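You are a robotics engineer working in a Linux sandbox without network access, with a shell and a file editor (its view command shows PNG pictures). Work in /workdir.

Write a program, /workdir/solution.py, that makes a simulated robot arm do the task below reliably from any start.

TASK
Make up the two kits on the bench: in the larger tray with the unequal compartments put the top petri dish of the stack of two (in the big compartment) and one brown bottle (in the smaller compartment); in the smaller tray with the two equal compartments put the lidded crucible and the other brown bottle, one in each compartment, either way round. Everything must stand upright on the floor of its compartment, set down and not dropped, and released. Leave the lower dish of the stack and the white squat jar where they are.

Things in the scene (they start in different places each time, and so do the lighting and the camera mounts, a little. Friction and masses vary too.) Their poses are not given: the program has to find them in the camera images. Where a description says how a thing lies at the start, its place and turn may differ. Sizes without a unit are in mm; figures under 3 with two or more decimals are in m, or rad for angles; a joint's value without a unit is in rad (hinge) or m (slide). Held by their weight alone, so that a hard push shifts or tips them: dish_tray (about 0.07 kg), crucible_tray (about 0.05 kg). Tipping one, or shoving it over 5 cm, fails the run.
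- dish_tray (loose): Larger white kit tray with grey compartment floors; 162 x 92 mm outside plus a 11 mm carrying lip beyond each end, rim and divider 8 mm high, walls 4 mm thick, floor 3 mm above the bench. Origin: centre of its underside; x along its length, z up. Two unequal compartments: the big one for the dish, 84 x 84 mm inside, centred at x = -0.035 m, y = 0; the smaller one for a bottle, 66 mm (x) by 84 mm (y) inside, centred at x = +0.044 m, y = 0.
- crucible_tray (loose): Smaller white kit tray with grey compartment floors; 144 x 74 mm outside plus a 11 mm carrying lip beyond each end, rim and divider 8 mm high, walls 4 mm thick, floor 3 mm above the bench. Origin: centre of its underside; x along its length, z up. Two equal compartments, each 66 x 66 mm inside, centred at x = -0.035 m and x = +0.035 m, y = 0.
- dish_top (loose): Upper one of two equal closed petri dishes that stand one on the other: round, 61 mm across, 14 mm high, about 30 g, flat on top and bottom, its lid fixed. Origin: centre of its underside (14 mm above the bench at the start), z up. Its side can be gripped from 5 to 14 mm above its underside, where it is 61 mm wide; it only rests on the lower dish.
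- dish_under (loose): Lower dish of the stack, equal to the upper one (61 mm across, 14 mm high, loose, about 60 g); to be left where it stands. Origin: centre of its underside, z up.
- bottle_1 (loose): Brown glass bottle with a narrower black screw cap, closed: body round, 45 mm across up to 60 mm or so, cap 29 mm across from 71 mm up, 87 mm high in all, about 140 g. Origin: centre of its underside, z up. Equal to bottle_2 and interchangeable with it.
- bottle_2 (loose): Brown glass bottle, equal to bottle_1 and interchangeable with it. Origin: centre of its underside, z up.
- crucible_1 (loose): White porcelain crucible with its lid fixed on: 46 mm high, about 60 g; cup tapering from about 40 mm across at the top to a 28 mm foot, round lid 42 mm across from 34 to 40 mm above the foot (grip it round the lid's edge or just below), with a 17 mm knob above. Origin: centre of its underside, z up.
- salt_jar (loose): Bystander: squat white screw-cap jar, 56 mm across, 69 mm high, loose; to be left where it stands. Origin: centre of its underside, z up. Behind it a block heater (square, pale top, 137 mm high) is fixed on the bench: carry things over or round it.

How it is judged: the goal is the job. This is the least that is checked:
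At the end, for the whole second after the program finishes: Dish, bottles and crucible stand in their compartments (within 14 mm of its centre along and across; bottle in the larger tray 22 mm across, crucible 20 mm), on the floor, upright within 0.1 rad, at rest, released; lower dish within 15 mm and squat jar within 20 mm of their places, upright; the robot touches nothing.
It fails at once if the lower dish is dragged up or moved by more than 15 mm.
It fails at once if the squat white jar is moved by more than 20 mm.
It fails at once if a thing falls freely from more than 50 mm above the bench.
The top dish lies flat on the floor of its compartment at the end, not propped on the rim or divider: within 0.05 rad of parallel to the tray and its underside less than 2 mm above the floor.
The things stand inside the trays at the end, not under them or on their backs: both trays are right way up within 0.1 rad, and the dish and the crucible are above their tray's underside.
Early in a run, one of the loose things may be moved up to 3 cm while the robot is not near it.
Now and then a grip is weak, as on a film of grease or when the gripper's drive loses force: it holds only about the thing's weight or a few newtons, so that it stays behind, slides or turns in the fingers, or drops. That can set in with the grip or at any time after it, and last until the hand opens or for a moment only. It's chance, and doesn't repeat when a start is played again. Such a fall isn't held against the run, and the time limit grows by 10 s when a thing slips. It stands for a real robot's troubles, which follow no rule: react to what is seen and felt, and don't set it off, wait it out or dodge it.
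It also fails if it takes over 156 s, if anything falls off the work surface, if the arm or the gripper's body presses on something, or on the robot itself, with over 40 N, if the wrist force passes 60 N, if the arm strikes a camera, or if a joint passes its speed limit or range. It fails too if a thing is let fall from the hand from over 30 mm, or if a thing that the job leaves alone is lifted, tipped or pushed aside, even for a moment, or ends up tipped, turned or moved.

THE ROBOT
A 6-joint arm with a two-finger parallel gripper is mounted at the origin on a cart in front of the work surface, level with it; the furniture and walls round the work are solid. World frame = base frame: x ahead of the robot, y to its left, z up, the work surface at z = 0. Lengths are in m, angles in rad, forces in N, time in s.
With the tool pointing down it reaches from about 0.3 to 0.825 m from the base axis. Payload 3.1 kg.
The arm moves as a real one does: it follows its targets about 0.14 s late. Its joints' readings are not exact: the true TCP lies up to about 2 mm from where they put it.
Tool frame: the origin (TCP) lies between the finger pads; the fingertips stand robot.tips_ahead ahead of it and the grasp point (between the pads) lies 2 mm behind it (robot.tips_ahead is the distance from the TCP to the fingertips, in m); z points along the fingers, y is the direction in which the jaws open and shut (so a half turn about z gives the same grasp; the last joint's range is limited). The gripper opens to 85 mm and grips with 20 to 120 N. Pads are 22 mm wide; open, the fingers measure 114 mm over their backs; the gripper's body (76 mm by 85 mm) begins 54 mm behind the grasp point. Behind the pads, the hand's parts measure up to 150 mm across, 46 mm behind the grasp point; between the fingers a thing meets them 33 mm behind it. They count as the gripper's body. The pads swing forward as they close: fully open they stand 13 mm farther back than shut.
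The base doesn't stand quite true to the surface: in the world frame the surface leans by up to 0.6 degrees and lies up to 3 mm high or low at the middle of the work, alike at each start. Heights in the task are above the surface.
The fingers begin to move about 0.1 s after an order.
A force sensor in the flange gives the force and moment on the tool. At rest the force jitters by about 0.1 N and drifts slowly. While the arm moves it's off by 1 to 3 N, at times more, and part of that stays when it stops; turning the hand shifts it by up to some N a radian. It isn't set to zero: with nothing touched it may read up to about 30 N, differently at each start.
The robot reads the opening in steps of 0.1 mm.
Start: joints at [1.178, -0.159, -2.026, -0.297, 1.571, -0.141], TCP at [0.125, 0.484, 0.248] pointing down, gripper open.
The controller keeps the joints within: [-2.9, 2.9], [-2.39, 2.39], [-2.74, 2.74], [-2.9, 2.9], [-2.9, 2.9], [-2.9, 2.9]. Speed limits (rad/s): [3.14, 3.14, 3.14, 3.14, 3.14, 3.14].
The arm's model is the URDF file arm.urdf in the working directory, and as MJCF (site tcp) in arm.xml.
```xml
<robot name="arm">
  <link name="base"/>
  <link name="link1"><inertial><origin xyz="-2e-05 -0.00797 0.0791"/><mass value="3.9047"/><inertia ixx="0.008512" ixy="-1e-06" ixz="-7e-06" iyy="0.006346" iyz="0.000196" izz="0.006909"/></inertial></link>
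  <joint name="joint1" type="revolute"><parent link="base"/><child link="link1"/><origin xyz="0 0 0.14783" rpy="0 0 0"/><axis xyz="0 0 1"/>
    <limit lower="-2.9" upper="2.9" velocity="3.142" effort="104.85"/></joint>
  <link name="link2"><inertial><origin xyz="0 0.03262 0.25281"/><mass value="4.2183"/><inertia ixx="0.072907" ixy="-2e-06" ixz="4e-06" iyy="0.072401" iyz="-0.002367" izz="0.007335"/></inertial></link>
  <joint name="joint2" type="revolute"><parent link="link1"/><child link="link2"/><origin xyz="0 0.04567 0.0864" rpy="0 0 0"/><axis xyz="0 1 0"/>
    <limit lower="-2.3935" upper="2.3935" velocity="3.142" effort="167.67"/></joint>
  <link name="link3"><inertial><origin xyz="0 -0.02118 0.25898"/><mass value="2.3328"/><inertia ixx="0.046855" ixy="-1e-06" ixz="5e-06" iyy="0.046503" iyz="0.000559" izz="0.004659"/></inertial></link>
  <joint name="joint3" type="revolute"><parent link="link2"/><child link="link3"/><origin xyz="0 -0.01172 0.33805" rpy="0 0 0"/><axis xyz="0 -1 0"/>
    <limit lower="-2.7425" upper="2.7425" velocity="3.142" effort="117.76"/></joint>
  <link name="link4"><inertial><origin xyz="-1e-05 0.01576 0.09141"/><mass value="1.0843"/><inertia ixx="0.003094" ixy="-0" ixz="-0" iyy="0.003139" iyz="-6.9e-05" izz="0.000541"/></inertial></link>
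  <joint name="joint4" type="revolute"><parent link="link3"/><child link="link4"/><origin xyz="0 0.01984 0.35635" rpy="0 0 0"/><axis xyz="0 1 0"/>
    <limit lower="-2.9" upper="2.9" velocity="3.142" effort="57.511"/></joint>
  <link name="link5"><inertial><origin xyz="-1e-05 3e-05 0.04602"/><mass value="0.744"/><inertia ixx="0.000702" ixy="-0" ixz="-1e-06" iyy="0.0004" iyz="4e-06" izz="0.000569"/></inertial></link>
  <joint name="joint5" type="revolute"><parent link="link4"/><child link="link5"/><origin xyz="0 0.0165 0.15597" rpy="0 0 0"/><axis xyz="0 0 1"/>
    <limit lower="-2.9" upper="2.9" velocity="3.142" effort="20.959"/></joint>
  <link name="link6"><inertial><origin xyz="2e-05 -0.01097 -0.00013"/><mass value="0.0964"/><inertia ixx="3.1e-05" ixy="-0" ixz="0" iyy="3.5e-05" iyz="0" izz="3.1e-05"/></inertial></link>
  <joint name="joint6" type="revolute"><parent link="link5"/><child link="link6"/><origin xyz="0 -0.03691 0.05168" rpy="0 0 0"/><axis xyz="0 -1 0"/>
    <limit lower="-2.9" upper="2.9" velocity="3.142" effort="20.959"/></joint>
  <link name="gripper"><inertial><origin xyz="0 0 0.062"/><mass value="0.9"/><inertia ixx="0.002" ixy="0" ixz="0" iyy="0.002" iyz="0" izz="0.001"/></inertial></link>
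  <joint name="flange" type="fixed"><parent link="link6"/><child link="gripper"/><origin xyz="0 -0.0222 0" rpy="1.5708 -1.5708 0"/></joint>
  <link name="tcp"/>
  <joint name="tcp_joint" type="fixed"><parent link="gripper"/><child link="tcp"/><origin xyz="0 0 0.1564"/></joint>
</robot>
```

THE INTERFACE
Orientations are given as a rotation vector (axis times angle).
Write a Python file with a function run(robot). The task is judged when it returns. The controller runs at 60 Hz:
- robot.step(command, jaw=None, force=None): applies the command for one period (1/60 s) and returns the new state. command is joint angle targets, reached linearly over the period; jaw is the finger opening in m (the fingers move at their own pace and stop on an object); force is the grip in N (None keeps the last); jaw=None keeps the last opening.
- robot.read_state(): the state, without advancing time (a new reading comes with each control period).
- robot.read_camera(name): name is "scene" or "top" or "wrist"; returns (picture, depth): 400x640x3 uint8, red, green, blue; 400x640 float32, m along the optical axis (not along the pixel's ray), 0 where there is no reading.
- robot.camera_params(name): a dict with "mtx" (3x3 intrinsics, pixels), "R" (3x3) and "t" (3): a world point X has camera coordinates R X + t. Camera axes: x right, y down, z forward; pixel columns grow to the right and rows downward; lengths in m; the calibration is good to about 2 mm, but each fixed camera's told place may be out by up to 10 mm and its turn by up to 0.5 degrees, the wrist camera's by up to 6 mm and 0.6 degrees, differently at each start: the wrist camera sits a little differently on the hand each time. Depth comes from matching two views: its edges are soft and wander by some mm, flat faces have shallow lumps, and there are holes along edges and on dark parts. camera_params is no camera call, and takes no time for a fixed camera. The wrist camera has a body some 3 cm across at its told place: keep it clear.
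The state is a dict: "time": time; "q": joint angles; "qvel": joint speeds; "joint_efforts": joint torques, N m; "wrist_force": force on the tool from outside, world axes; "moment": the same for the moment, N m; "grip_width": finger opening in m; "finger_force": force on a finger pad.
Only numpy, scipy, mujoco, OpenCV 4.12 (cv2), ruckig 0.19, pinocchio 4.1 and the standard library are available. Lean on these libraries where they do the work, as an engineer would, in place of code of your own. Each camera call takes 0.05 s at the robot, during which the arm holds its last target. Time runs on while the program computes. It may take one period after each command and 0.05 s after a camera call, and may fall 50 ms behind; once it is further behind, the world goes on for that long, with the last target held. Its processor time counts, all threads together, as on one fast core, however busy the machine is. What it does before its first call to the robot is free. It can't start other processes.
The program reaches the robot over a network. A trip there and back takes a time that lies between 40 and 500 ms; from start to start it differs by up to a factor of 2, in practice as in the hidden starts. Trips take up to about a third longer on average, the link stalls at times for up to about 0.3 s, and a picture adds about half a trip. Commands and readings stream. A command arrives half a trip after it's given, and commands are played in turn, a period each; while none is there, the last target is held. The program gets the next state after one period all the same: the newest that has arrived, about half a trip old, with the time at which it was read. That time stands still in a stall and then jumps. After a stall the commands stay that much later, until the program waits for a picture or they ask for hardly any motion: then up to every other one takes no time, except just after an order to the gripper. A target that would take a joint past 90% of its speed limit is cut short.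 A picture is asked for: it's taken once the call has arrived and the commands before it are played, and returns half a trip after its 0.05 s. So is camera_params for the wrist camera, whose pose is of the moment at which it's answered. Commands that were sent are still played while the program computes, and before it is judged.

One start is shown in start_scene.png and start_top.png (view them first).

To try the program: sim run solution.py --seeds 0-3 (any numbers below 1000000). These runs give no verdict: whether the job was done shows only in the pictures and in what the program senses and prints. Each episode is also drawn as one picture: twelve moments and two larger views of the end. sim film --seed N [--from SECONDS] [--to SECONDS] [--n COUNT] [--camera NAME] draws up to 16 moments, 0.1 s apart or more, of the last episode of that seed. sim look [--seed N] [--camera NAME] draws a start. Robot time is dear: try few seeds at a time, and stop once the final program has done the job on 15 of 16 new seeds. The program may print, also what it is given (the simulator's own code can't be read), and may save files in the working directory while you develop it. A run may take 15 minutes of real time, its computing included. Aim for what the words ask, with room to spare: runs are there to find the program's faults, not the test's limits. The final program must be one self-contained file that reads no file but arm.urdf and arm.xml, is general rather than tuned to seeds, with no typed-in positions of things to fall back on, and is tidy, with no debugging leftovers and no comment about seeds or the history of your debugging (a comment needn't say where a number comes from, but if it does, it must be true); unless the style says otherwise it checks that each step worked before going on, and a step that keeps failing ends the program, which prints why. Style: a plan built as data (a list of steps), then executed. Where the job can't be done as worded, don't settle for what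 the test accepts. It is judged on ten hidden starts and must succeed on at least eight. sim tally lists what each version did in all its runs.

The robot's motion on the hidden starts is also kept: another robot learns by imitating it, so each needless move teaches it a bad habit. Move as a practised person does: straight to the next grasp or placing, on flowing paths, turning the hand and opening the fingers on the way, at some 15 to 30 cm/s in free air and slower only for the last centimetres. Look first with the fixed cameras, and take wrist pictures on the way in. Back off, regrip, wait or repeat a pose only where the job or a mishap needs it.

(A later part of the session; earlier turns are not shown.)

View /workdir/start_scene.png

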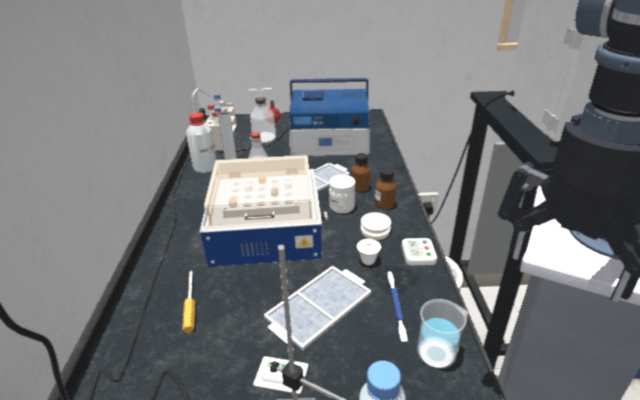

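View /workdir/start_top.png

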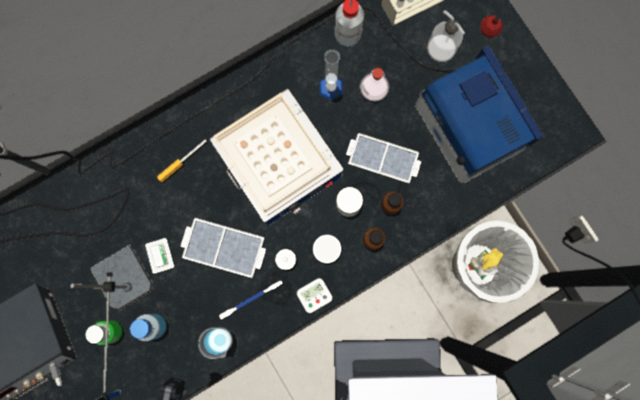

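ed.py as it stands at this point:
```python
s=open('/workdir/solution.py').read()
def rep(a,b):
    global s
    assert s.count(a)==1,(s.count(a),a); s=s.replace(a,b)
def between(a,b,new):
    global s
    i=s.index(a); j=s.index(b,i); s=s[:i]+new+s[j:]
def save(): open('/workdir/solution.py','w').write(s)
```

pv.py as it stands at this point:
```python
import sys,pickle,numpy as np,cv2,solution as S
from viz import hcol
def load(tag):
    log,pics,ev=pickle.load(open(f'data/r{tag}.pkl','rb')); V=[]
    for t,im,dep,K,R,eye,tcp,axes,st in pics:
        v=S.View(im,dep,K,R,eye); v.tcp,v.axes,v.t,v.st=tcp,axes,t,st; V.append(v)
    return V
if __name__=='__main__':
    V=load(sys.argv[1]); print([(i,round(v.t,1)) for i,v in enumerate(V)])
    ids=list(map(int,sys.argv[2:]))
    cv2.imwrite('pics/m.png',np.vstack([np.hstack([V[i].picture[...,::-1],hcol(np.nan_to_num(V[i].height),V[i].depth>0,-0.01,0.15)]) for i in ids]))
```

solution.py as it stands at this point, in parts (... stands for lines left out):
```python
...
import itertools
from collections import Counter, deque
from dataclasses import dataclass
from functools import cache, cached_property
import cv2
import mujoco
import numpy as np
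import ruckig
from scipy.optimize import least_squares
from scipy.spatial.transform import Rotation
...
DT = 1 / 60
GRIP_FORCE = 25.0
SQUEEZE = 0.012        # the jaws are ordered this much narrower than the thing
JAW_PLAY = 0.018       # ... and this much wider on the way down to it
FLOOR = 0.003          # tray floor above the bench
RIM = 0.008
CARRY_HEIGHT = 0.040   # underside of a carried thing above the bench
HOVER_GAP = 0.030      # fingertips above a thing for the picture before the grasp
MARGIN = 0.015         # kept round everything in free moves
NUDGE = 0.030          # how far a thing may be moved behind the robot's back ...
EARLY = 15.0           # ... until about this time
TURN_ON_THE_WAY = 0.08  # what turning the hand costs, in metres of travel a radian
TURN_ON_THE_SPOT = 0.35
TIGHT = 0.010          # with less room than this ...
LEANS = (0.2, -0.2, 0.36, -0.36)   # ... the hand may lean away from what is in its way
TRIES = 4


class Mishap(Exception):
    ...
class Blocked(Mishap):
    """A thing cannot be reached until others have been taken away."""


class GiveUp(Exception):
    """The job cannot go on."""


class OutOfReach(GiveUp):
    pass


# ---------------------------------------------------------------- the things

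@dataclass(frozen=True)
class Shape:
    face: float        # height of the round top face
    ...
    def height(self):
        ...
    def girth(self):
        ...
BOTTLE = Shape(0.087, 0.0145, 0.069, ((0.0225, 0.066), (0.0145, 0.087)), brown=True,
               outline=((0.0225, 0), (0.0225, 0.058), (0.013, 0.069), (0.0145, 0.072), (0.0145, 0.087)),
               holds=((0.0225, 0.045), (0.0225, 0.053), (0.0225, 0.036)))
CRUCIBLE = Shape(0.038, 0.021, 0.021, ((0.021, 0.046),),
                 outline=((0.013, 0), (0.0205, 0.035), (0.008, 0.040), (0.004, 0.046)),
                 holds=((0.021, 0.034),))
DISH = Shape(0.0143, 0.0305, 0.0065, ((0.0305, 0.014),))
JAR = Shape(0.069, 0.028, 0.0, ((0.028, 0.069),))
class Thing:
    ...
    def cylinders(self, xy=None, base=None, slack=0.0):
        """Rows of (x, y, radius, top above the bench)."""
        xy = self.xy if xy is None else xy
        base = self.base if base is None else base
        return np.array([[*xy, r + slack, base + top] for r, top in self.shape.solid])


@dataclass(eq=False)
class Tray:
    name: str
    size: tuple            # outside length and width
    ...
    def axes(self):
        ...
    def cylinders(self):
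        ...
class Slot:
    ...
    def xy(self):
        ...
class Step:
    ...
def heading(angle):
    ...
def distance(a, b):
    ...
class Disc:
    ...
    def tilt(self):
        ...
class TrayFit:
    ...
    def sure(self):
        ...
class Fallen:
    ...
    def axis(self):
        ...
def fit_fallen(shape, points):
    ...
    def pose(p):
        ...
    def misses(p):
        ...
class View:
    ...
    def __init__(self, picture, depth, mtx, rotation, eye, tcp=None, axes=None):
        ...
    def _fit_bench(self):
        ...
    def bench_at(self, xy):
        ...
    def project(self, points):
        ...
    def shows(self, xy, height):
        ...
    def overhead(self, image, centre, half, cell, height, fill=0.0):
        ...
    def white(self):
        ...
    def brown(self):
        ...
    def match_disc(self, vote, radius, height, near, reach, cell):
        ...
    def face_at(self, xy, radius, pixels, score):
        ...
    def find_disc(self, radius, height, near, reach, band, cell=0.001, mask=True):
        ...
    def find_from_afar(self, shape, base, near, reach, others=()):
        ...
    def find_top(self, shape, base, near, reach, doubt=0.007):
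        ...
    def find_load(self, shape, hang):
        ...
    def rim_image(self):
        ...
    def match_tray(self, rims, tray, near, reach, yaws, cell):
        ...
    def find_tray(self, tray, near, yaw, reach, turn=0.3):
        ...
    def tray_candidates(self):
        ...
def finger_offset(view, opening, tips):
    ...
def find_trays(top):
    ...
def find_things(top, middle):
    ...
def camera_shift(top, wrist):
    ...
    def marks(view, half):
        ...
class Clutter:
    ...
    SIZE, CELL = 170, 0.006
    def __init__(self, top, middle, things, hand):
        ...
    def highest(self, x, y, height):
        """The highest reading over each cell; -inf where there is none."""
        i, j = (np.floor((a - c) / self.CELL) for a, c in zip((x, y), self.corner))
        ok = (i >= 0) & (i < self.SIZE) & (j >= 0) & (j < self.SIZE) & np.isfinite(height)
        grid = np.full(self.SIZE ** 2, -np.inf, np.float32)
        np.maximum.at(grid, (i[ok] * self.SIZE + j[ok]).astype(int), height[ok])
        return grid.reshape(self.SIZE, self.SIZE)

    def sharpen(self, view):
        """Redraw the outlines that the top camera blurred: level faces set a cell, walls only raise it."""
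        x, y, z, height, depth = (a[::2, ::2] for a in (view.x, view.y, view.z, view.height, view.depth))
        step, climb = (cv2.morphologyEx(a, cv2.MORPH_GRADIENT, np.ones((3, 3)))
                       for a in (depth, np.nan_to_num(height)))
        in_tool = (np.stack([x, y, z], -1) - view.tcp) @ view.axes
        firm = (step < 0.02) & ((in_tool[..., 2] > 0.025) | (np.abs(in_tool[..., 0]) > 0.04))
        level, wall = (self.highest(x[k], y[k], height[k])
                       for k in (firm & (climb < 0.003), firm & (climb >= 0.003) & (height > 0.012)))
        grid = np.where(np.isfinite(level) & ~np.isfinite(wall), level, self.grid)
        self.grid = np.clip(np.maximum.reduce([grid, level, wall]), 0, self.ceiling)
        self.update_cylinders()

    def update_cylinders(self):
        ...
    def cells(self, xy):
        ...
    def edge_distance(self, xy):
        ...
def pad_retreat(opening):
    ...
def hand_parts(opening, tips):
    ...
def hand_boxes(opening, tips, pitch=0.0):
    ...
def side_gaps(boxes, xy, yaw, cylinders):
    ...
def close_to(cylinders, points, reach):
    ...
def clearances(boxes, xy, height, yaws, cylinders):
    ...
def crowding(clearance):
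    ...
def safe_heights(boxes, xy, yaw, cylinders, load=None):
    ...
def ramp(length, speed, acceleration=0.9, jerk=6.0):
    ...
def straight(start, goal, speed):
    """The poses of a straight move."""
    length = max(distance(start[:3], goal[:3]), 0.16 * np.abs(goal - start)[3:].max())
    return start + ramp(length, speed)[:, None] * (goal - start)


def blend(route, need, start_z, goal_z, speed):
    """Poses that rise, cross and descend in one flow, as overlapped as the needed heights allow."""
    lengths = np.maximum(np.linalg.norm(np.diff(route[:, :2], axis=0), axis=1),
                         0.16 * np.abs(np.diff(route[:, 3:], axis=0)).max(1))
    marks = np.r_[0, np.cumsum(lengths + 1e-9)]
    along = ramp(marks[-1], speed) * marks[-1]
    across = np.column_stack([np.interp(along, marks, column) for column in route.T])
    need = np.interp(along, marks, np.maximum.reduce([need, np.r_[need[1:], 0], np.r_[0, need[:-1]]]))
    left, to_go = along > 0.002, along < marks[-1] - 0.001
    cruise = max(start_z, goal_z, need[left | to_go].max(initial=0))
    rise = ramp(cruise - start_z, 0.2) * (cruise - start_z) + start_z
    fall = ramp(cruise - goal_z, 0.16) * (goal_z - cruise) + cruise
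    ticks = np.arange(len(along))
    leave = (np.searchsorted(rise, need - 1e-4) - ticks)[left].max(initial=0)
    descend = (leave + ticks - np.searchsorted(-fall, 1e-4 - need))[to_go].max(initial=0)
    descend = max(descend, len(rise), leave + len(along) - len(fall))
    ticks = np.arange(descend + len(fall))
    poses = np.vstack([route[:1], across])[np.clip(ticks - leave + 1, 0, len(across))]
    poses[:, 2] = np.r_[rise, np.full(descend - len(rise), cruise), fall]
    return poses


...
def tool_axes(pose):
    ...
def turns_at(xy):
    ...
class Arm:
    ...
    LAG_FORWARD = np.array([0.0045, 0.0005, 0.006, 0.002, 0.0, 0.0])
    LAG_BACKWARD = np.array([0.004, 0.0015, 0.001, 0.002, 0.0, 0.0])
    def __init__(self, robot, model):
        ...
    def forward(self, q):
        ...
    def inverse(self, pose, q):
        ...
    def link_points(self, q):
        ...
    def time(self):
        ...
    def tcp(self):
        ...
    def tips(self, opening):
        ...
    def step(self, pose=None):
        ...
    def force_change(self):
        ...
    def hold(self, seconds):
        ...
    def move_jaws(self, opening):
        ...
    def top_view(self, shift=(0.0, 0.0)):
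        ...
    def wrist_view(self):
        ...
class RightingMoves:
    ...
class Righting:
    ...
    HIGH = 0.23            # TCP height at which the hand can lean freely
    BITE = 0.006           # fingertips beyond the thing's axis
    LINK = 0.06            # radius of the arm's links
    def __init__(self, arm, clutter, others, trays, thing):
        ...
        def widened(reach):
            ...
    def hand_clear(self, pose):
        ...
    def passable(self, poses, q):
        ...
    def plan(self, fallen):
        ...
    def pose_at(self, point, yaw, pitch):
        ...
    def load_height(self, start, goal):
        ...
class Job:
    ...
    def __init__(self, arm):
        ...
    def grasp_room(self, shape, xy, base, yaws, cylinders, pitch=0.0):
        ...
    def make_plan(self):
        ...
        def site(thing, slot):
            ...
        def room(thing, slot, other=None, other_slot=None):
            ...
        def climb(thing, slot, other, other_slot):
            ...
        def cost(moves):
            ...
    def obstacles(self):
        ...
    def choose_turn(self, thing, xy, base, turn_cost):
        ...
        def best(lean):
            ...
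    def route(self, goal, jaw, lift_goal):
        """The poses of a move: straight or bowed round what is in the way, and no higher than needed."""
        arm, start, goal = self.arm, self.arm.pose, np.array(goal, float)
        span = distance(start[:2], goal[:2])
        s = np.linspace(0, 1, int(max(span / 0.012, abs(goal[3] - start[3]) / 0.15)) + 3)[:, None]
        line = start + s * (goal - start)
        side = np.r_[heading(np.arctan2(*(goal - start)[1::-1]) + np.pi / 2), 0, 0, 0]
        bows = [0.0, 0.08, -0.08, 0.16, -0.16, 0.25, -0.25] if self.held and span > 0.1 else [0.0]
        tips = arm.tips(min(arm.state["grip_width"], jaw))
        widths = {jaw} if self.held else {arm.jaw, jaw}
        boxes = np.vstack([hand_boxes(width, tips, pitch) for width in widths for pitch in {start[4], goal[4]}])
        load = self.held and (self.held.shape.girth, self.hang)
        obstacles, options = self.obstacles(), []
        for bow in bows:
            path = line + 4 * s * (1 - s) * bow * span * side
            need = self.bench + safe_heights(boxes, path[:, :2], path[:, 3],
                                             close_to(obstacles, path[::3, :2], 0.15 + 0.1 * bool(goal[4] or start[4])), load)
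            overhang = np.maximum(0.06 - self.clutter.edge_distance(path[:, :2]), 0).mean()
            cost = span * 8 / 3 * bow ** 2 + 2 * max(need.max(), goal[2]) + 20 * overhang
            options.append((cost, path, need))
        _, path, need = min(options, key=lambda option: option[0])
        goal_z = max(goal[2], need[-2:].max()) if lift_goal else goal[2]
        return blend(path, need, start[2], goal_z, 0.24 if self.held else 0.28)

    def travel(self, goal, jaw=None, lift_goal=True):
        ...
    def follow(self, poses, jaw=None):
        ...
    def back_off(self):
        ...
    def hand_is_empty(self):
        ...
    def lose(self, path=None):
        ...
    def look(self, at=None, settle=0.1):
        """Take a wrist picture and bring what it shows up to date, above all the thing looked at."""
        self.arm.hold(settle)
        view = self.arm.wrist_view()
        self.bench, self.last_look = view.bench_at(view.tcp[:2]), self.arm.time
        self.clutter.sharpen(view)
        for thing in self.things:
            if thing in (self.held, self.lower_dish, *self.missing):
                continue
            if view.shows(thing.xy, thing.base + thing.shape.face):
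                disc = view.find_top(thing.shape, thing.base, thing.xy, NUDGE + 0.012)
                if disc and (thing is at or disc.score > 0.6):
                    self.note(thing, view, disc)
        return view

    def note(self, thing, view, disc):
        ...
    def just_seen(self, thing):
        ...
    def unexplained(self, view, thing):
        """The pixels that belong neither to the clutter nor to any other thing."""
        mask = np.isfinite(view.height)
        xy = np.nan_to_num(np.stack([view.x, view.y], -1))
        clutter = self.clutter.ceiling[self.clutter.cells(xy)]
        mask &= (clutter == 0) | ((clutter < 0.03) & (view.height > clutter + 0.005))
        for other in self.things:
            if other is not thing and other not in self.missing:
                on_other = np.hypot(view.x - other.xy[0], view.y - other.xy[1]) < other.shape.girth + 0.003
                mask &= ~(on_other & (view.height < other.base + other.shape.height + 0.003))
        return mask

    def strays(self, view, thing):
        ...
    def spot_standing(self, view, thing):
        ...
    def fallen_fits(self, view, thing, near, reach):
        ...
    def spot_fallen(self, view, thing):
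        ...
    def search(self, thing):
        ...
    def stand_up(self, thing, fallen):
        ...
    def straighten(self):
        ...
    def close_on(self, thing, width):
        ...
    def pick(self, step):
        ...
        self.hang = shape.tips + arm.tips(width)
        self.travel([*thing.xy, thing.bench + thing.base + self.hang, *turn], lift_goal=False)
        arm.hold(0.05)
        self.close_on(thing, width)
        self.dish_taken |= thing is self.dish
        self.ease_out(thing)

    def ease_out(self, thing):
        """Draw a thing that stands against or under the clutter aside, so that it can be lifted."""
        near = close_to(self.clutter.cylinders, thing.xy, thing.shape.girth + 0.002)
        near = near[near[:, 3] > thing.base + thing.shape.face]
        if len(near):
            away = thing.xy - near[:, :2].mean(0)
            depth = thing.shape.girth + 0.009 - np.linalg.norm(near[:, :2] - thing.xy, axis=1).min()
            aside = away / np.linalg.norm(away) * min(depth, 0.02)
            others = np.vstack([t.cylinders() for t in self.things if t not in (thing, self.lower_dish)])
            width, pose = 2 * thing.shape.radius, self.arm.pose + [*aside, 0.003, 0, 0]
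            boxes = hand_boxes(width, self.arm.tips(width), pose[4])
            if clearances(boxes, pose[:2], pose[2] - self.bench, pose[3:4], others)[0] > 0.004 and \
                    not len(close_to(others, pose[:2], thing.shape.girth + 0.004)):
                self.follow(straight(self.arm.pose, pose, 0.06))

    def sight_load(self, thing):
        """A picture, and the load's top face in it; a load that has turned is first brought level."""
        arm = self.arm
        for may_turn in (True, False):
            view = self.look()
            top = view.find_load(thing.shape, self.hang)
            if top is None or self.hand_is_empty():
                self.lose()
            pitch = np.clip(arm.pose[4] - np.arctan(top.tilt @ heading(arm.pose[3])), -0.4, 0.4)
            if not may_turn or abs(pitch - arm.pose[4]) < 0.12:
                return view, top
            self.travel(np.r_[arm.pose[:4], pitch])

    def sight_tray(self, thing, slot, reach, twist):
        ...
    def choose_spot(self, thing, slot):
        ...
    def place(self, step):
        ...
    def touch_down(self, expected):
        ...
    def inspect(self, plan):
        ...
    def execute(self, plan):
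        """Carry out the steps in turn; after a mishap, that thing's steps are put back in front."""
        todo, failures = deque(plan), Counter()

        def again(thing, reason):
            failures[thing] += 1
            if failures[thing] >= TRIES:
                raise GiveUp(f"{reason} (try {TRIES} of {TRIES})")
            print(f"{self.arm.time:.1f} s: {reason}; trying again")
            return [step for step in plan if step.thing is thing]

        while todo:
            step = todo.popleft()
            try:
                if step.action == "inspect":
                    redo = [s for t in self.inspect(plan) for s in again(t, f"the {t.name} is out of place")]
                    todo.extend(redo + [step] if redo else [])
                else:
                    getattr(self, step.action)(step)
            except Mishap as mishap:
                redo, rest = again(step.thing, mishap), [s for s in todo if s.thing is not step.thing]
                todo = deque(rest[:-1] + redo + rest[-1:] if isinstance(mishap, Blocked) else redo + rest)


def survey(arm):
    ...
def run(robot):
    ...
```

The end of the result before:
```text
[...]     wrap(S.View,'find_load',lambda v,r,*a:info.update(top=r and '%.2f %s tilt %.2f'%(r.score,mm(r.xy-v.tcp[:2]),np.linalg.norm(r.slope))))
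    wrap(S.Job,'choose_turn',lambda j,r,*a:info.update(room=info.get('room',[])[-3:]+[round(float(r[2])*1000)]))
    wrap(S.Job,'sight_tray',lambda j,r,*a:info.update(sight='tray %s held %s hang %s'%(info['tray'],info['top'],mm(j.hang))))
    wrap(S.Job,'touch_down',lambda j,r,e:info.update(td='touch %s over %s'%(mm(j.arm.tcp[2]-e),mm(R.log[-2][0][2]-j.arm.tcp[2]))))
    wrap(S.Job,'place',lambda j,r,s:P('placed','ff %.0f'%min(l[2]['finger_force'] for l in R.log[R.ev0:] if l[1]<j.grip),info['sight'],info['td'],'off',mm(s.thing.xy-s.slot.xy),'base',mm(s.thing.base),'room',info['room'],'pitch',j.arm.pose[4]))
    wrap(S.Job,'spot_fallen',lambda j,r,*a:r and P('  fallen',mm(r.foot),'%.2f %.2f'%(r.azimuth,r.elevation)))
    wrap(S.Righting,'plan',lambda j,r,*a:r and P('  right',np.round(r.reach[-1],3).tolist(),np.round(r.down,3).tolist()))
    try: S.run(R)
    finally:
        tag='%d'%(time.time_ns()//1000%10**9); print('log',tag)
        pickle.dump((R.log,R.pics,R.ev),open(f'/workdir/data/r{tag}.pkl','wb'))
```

```bash
cd /workdir && cat > e50.py <<'EOF'
from ed import *
rep('''    def sharpen(self, view):
        """Redraw''','''    def sharpen(self, view, things):
        """Redraw''')
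rep('''        level, wall = (self.highest(x[k], y[k], height[k])
''','''        for thing in things:
            firm &= ~thing.covers(x, y, height)
        level, wall = (self.highest(x[k], y[k], height[k])
''')
rep('''        return np.array([[*xy, r + slack, base + top] for r, top in self.shape.solid])
''','''        return np.array([[*xy, r + slack, base + top] for r, top in self.shape.solid])

    def covers(self, x, y, height):
        """Which of these points lie on the thing."""
        within = np.hypot(x - self.xy[0], y - self.xy[1]) < self.shape.girth + 0.003
        return within & (height < self.base + self.shape.height + 0.003)
''')
rep('''                on_other = np.hypot(view.x - other.xy[0], view.y - other.xy[1]) < other.shape.girth + 0.003
                mask &= ~(on_other & (view.height < other.base + other.shape.height + 0.003))
''','''                mask &= ~other.covers(view.x, view.y, view.height)
''')
rep('''        self.clutter.sharpen(view)
''','')
rep('''                    self.note(thing, view, disc)
        return view
''','''                    self.note(thing, view, disc)
        self.clutter.sharpen(view, [t for t in self.things if self.just_seen(t)])
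        return view
''')
between('    def ease_out(self','    def sight_load','''    def ease_out(self, thing):
        """Draw a thing that stands against or under the clutter aside, so that it can be lifted."""
        arm, girth = self.arm, thing.shape.girth
        tall = self.clutter.cylinders[self.clutter.cylinders[:, 3] > thing.base + thing.shape.height + 0.003]
        if not len(close_to(tall, thing.xy, girth - 0.002)):
            return
        others = np.vstack([t.cylinders() for t in self.things if t not in (thing, self.lower_dish)])
        boxes = hand_boxes(self.grip, arm.tips(self.grip), arm.pose[4])

        def room(aside):
            xy = thing.xy + aside
            hand = clearances(boxes, xy, arm.pose[2] - self.bench, arm.pose[3:4], np.vstack([tall, others]))
            gaps = [(np.linalg.norm(c[:, :2] - xy, axis=1) - c[:, 2]).min() - girth for c in (tall, others)]
            return min(hand[0], gaps[0] + 0.002, gaps[1] - 0.003, 0.006) - 0.1 * np.linalg.norm(aside)

        moves = [far * heading(angle) for far in (0, 0.008, 0.014, 0.02) for angle in np.arange(16) * np.pi / 8]
        self.follow(straight(arm.pose, arm.pose + [*max(moves, key=room), 0.003, 0, 0], 0.06))

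''')
rep('''            need = self.bench + safe_heights(boxes, path[:, :2], path[:, 3],
                                             close_to(obstacles, path[::3, :2], 0.15 + 0.1 * bool(goal[4] or start[4])), load)
''','''            near = close_to(obstacles, path[::3, :2], 0.25 if start[4] or goal[4] else 0.15)
            need = self.bench + safe_heights(boxes, path[:, :2], path[:, 3], near, load)
''')
rep('''TURN_ON_THE_WAY = 0.08 ''','''TURN_ARM = 0.18        # a radian of turn takes as long as this much travel
TURN_ON_THE_WAY = 0.08 ''')
rep("0.16 * np.abs(goal - start)[3:].max()","TURN_ARM * np.abs(goal - start)[3:].max()")
rep("0.16 * np.abs(np.diff(route[:, 3:], axis=0)).max(1)","TURN_ARM * np.abs(np.diff(route[:, 3:], axis=0)).max(1)")
rep('''        """Carry out the steps in turn; after a mishap, that thing's steps are put back in front."""
''','''        """Carry out the steps in turn; after a mishap a thing's steps come next, or last if it is blocked."""
''')
rep('''                redo, rest = again(step.thing, mishap), [s for s in todo if s.thing is not step.thing]
                todo = deque(rest[:-1] + redo + rest[-1:] if isinstance(mishap, Blocked) else redo + rest)
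''','''                redo, rest = again(step.thing, mishap), [s for s in todo if s.thing is not step.thing]
                todo = deque(rest[:-1] + redo + rest[-1:] if isinstance(mishap, Blocked) else redo + rest)
''')
save()
EOF
python3 e50.py && awk 'length>115{print FILENAME": "FNR": "length}' solution.py; python3 -m pyflakes solution.py 2>&1 | head; sim run dev.py --seeds 112
```

```text
solution.py: 386: 117
seed 112: ran (26.92 s, 0.26 s of it while the program computed)
  peaks (forces smoothed over 0.04 s; joint_speed as a share of its limit): {'wrist_N': 7.92, 'joint_speed': 0.3}
  printed:
    0.6 plan ['dish', 'second bottle', 'crucible', 'first bottle'] shift [ 0.  -5.3] eye [  77.1  -10.  -124.8]
    3.6   moved jar [-1.7 -7.3] 0.65
    3.6   moved first bottle [-1.5 -6. ] 0.90
    4.9 picked dish w 59.1 base 14.4 bench -2.2 hang 18.3
    8.5 placed ff 27 tray 0.40/0.23 [-2. -4.] held 0.81 [ 0.  -1.3] tilt 0.00 hang 18.6 touch 1.2 over -2.1 off [ 0. -1.] base 3.0 room [27, 25, 39, 41] pitch 0.0
    10.2   moved second bottle [-2.  -7.8] 0.89
    11.3 picked second bottle w 27.9 base 0.2 bench -2.5 hang 85.7
    15.1 placed ff 26 tray 0.32/0.18 [ 1. -3.] held 0.70 [0.5 1. ] tilt 0.01 hang 85.5 touch 0.8 over -2.1 off [ 0.5 -1.5] base 3.1 room [50, 50, 48, 42] pitch 0.0
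    17.2   moved crucible [27.3 -0.8] 0.72
    17.2 s: there is no room for the hand round the crucible; trying again
    19.7 picked first bottle w 27.9 base 0.1 bench -1.9 hang 85.7
    23.6 placed ff 26 tray 0.47/0.31 [ 1. -6.] held 0.68 [0.5 0.5] tilt 0.02 hang 86.3 touch 0.8 over -1.9 off [0.5 0.5] base 3.1 room [34, 34, 36, 30] pitch 0.0
    25.4   moved first bottle [-2.5 -4.5] 0.85
    25.4 s: there is no room for the hand round the crucible; trying again
    25.5 s: there is no room for the hand round the crucible; trying again
    25.5 s: stopped: there is no room for the hand round the crucible (try 4 of 4)
    log 927492468
seed 112 drawn, picture: /workdir/pics/film_58_112.png
1 run
```

```bash
cd /workdir && cat > e51.py <<'EOF'
from ed import *
rep('''            firm &= ~thing.covers(x, y, height)
''','''            height = np.where(thing.covers(x, y, height), np.float32(0), height)
''')
save()
EOF
python3 e51.py; sed -n 386p solution.py; sim run dev.py --seeds 112
```

```text
            count, labels, stats, _ = cv2.connectedComponentsWithStats(cv2.morphologyEx(pale, cv2.MORPH_OPEN, brush))
seed 112: ran (36.68 s, 0.4 s of it while the program computed)
  peaks (forces smoothed over 0.04 s; joint_speed as a share of its limit): {'wrist_N': 7.75, 'joint_speed': 0.31}
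  printed:
    0.6 plan ['dish', 'second bottle', 'crucible', 'first bottle'] shift [ 0.  -5.3] eye [  77.1  -10.  -124.8]
    3.6   moved jar [-1.9 -7.6] 0.64
    3.6   moved first bottle [-1.6 -5.8] 0.90
    4.9 picked dish w 59.1 base 14.3 bench -2.0 hang 18.3
    8.6 placed ff 27 tray 0.40/0.24 [-2. -4.] held 0.80 [-0.5 -1.5] tilt 0.00 hang 18.7 touch 1.1 over -2.1 off [ 0.3 -0.7] base 3.0 room [27, 24, 39, 41] pitch 0.0
    10.2   moved second bottle [-2.  -5.7] 0.88
    11.4 picked second bottle w 27.9 base 0.1 bench -2.4 hang 85.7
    15.2 placed ff 26 tray 0.31/0.18 [ 1. -8.] held 0.71 [ 0. -1.] tilt 0.00 hang 85.4 touch 0.8 over -2.1 off [ 0.7 -0.3] base 3.1 room [50, 50, 48, 46] pitch 0.0
    17.4   moved crucible [26.9 -0.1] 0.71
    20.2 picked crucible w 38.7 base 0.3 bench -3.2 hang 36.3
    26.4 placed ff 25 tray 0.18/0.13 [-1. -5.] held 0.70 [0.6 0.2] tilt 0.02 hang 34.5 touch 0.4 over -2.2 off [-0.3  0.3] base 3.1 room [7, 0, 29, 29] pitch 0.36
    29.9 picked first bottle w 27.9 base 0.2 bench -2.8 hang 85.7
    33.9 placed ff 26 tray 0.50/0.34 [ 3. -2.] held 0.67 [0.5 0. ] tilt 0.02 hang 85.0 touch 0.8 over -1.9 off [0.3 0.3] base 3.1 room [38, 38, 32, 28] pitch 0.0
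    35.2 s: both kits are made up
    log 12544213
seed 112 drawn, picture: /workdir/pics/film_59_112.png
1 run
```

View /workdir/pics/film_59_112.png

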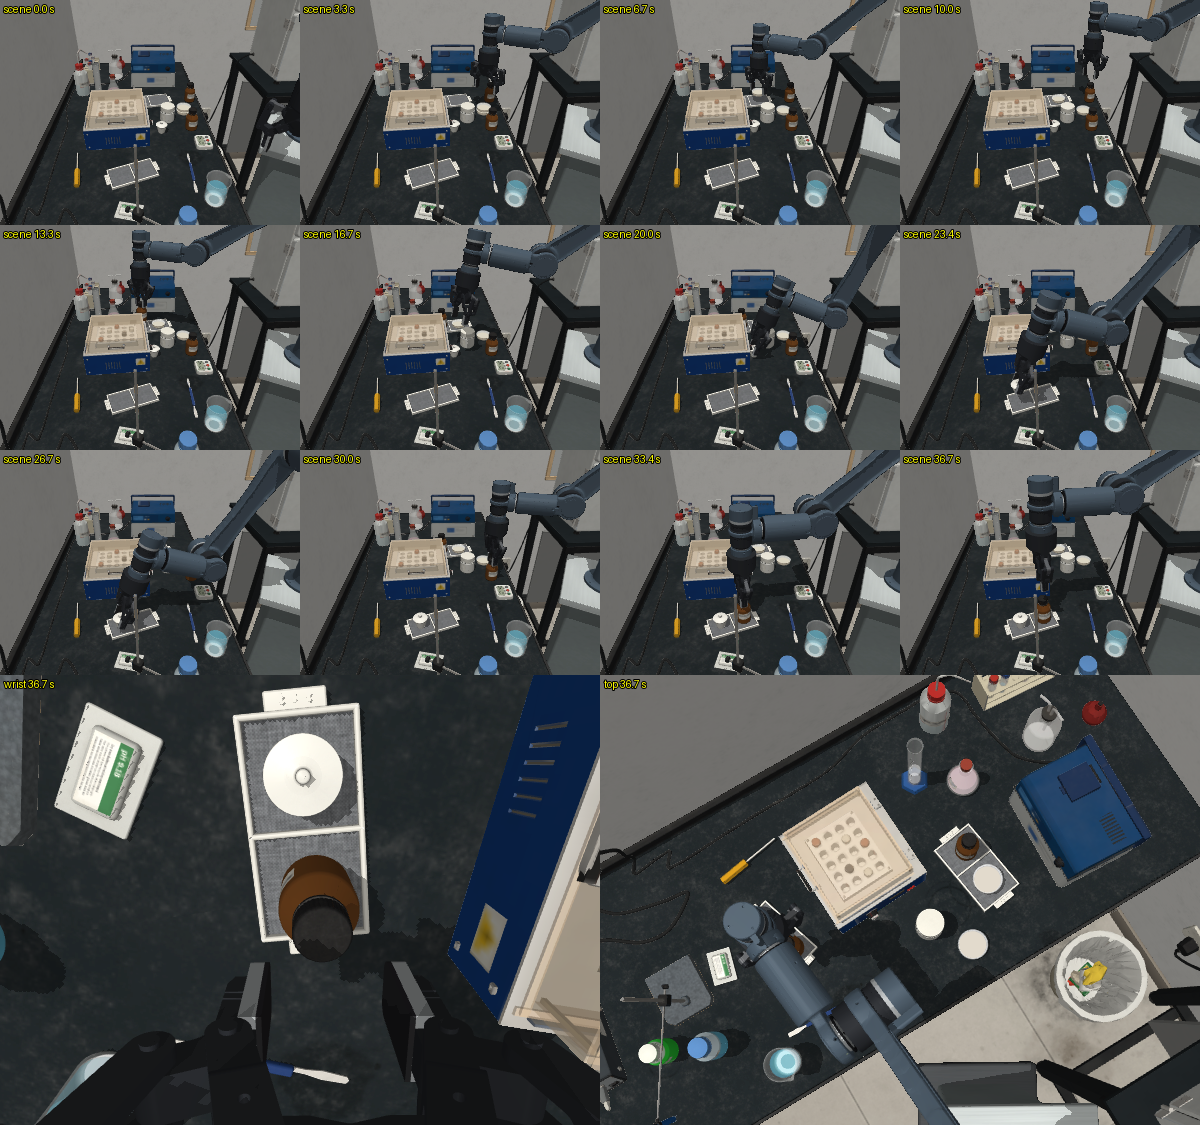

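```bash
cd /workdir && cat > e52.py <<'EOF'
from ed import *
rep('''            count, labels, stats, _ = cv2.connectedComponentsWithStats(cv2.morphologyEx(pale, cv2.MORPH_OPEN, brush))
''','''            pale = cv2.morphologyEx(pale, cv2.MORPH_OPEN, brush)
            count, labels, stats, _ = cv2.connectedComponentsWithStats(pale)
''')
rep('''class OutOfReach(GiveUp):
    pass
''','''class OutOfReach(GiveUp):
    """No joint angles give the wanted pose."""
''')
rep('''        for thing in things:
            height = np.where''','''        for thing in things:    # where a thing stands, the bench is free
            height = np.where''')
save()
EOF
python3 e52.py; python3 - <<'EOF'
import ast,re,collections
s=open('/workdir/solution.py').read()
t=ast.parse(s)
names=set()
for n in ast.walk(t):
    if isinstance(n,(ast.FunctionDef,ast.ClassDef)): names.add(n.name)
    if isinstance(n,ast.Attribute) and isinstance(n.ctx,ast.Store): names.add(n.attr)
    if isinstance(n,ast.Name) and isinstance(n.ctx,ast.Store): names.add(n.id)
    if isinstance(n,ast.arg): names.add(n.arg)
    if isinstance(n,ast.alias): names.add(n.name.split('.')[-1] if not n.asname else n.asname)
for n in sorted(names):
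    if len(re.findall(r'\b'+n+r'\b',s))<2: print('once',n)
for f in ast.walk(t):
    if isinstance(f,ast.FunctionDef):
        st={n.id for n in ast.walk(f) if isinstance(n,ast.Name) and isinstance(n.ctx,ast.Store)}|{a.arg for a in f.args.args}
        ld={n.id for n in ast.walk(f) if isinstance(n,ast.Name) and isinstance(n.ctx,ast.Load)}
        if st-ld-{'_','self'}: print(f.name,st-ld)
EOF
grep -n -i "seed\|debug\|todo:\|was \b" solution.py | head -30; awk 'length>112{print FNR": "length}' solution.py; grep -n "#" solution.py | grep -v -- "-----"
```

```bash
cd /workdir && sim run solution.py --seeds 200-203
```

```text
once current_position
once max_acceleration
once max_jerk
once max_velocity
once run
once target_position
297:        """The Disc that these pixels form round a place, if the match was good enough."""
443:            raise Mishap(f"the {tray.name} was not found")
455:            raise Mishap(f"the {name} was not found")
727:        """The wrist force now, less what it was a moment ago."""
892:        self.grip = 0.0            # ... and the opening at which it was gripped
1030:        """Note where the load was lost, and come to rest along the path that was being followed."""
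1095:        """Whether the picture shows the thing standing near where it was last known to be."""
1344:        while todo:
759: 115
812: 113
23:SQUEEZE = 0.012        # the jaws are ordered this much narrower than the thing
24:JAW_PLAY = 0.018       # ... and this much wider on the way down to it
25:FLOOR = 0.003          # tray floor above the bench
27:CARRY_HEIGHT = 0.040   # underside of a carried thing above the bench
28:HOVER_GAP = 0.030      # fingertips above a thing for the picture before the grasp
29:MARGIN = 0.015         # kept round everything in free moves
30:NUDGE = 0.030          # how far a thing may be moved behind the robot's back ...
31:EARLY = 15.0           # ... until about this time
32:TURN_ARM = 0.18        # a radian of turn takes as long as this much travel
33:TURN_ON_THE_WAY = 0.08  # what turning the hand costs, in metres of travel a radian
35:TIGHT = 0.010          # with less room than this ...
36:LEANS = (0.2, -0.2, 0.36, -0.36)   # ... the hand may lean away from what is in its way
60:    face: float        # height of the round top face
61:    radius: float      # its radius, which is also where it is gripped
62:    tips: float        # height of the fingertips in the grasp
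63:    solid: tuple       # (radius, top) of the cylinders that enclose it
64:    outline: tuple = ()  # (radius, height) corners of its side, by which it is found when fallen ...
65:    holds: tuple = ()    # ... and the (radius, height) places at which it can then be gripped
92:    base: float = 0.0      # underside above the bench
93:    bench: float = 0.0     # world height of the bench under it
94:    seen: float = -np.inf  # when the wrist camera last saw it
111:    size: tuple            # outside length and width
112:    divider: float         # along the tray's x
157:    height: float          # above the bench
158:    slope: np.ndarray      # of the face: dz/dx, dz/dy
172:    rival: float           # the best score of any other place
181:    foot: np.ndarray       # centre of the underside: x, y, height above the bench
182:    azimuth: float         # of the axis from there to the top
222:        self.rotation, self.eye = rotation, eye   # camera axes and place in the world
223:        self.tcp, self.axes = tcp, axes           # the same of the tool, for a wrist picture
511:        for thing in things:    # where a thing stands, the bench is free
541:    return np.array([(-0.011, 0.011, w, w + 0.008, -tips, 0.007 - tips),                   # pads
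542:                     (-0.012, 0.012, w, w + 0.0145, 0.007 - tips, 0.040 - tips),           # finger backs
543:                     (-0.014, 0.014, 0.0, w + 0.033, 0.040 - tips, 0.058 - tips),          # finger links
544:                     (-0.020, 0.020, 0.0, max(w + 0.033, 0.064), 0.058 - tips, 0.085),     # knuckles
545:                     (-0.038, 0.038, 0.0, 0.043, 0.056, 0.165),                            # body
546:                     (0.038, 0.100, 0.0, 0.027, 0.104, 0.150),                             # camera
547:                     (-0.090, 0.090, 0.0, 0.090, 0.170, 0.200)])                           # wrist
658:    # Friction holds a moving joint this far behind its target, so the target is led by as much.
668:        self.unlevel = self.q - self.inverse(self.pose, self.q)   # fades out in the first move
767:    reach: list            # poses to the grasp
768:    carry: list            # poses to above the site
769:    down: np.ndarray       # the pose in which the thing stands on the site
772:    upright: bool          # False if the thing is only turned round and laid down again
778:    HIGH = 0.23            # TCP height at which the hand can lean freely
779:    BITE = 0.006           # fingertips beyond the thing's axis
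780:    LINK = 0.06            # radius of the arm's links
890:        self.held = None           # the thing in the hand ...
891:        self.hang = 0.0            # ... how far its underside is below the TCP ...
892:        self.grip = 0.0            # ... and the opening at which it was gripped
893:        self.bench = 0.0           # world height of the bench under the hand
894:        self.last_look = np.inf    # time of the wrist picture that still holds
896:        self.missing = set()       # things that are not where they were last known to be
1325:                if disc and fit.sure:    # the top camera is good to some 8 mm
```

```text
seed 200: ran (38.8 s, 0.68 s of it while the program computed)
  peaks (forces smoothed over 0.04 s; joint_speed as a share of its limit): {'wrist_N': 7.71, 'joint_speed': 0.32}
  printed:
    13.6 s: the second bottle slipped from the fingers; trying again
    37.4 s: both kits are made up
seed 201: ran (34.96 s, 0.27 s of it while the program computed)
  peaks (forces smoothed over 0.04 s; joint_speed as a share of its limit): {'wrist_N': 9.43, 'joint_speed': 0.28}
  printed:
    33.5 s: both kits are made up
seed 202: ran (29.84 s, 0.23 s of it while the program computed)
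  peaks (forces smoothed over 0.04 s; joint_speed as a share of its limit): {'wrist_N': 6.95, 'joint_speed': 0.58}
  printed:
    28.5 s: both kits are made up
seed 203: ran (33.56 s, 0.28 s of it while the program computed)
  peaks (forces smoothed over 0.04 s; joint_speed as a share of its limit): {'wrist_N': 7.3, 'joint_speed': 0.41}
  printed:
    32.1 s: both kits are made up
seed 200 drawn, picture: /workdir/pics/film_63_200.png
seed 201 drawn, picture: /workdir/pics/film_63_201.png
seed 202 drawn, picture: /workdir/pics/film_63_202.png
seed 203 drawn, picture: /workdir/pics/film_63_203.png
4 run
```

View /workdir/pics/film_63_200.png

```bash
cd /workdir && cat > ends.py <<'EOF'
import sys,cv2,glob,numpy as np
rows=[]
for s in sys.argv[1:]:
    f=sorted(glob.glob(f'pics/film_*_{s}.png'),key=lambda p:int(p.split('_')[1]))[-1]
    im=cv2.imread(f); e=im[675:].copy()
    cv2.putText(e,s,(10,440),0,1,(0,255,255),2); rows.append(e)
cv2.imwrite('pics/m.png',np.vstack(rows))
EOF
python3 ends.py 201 202 203
```

View /workdir/pics/m.png

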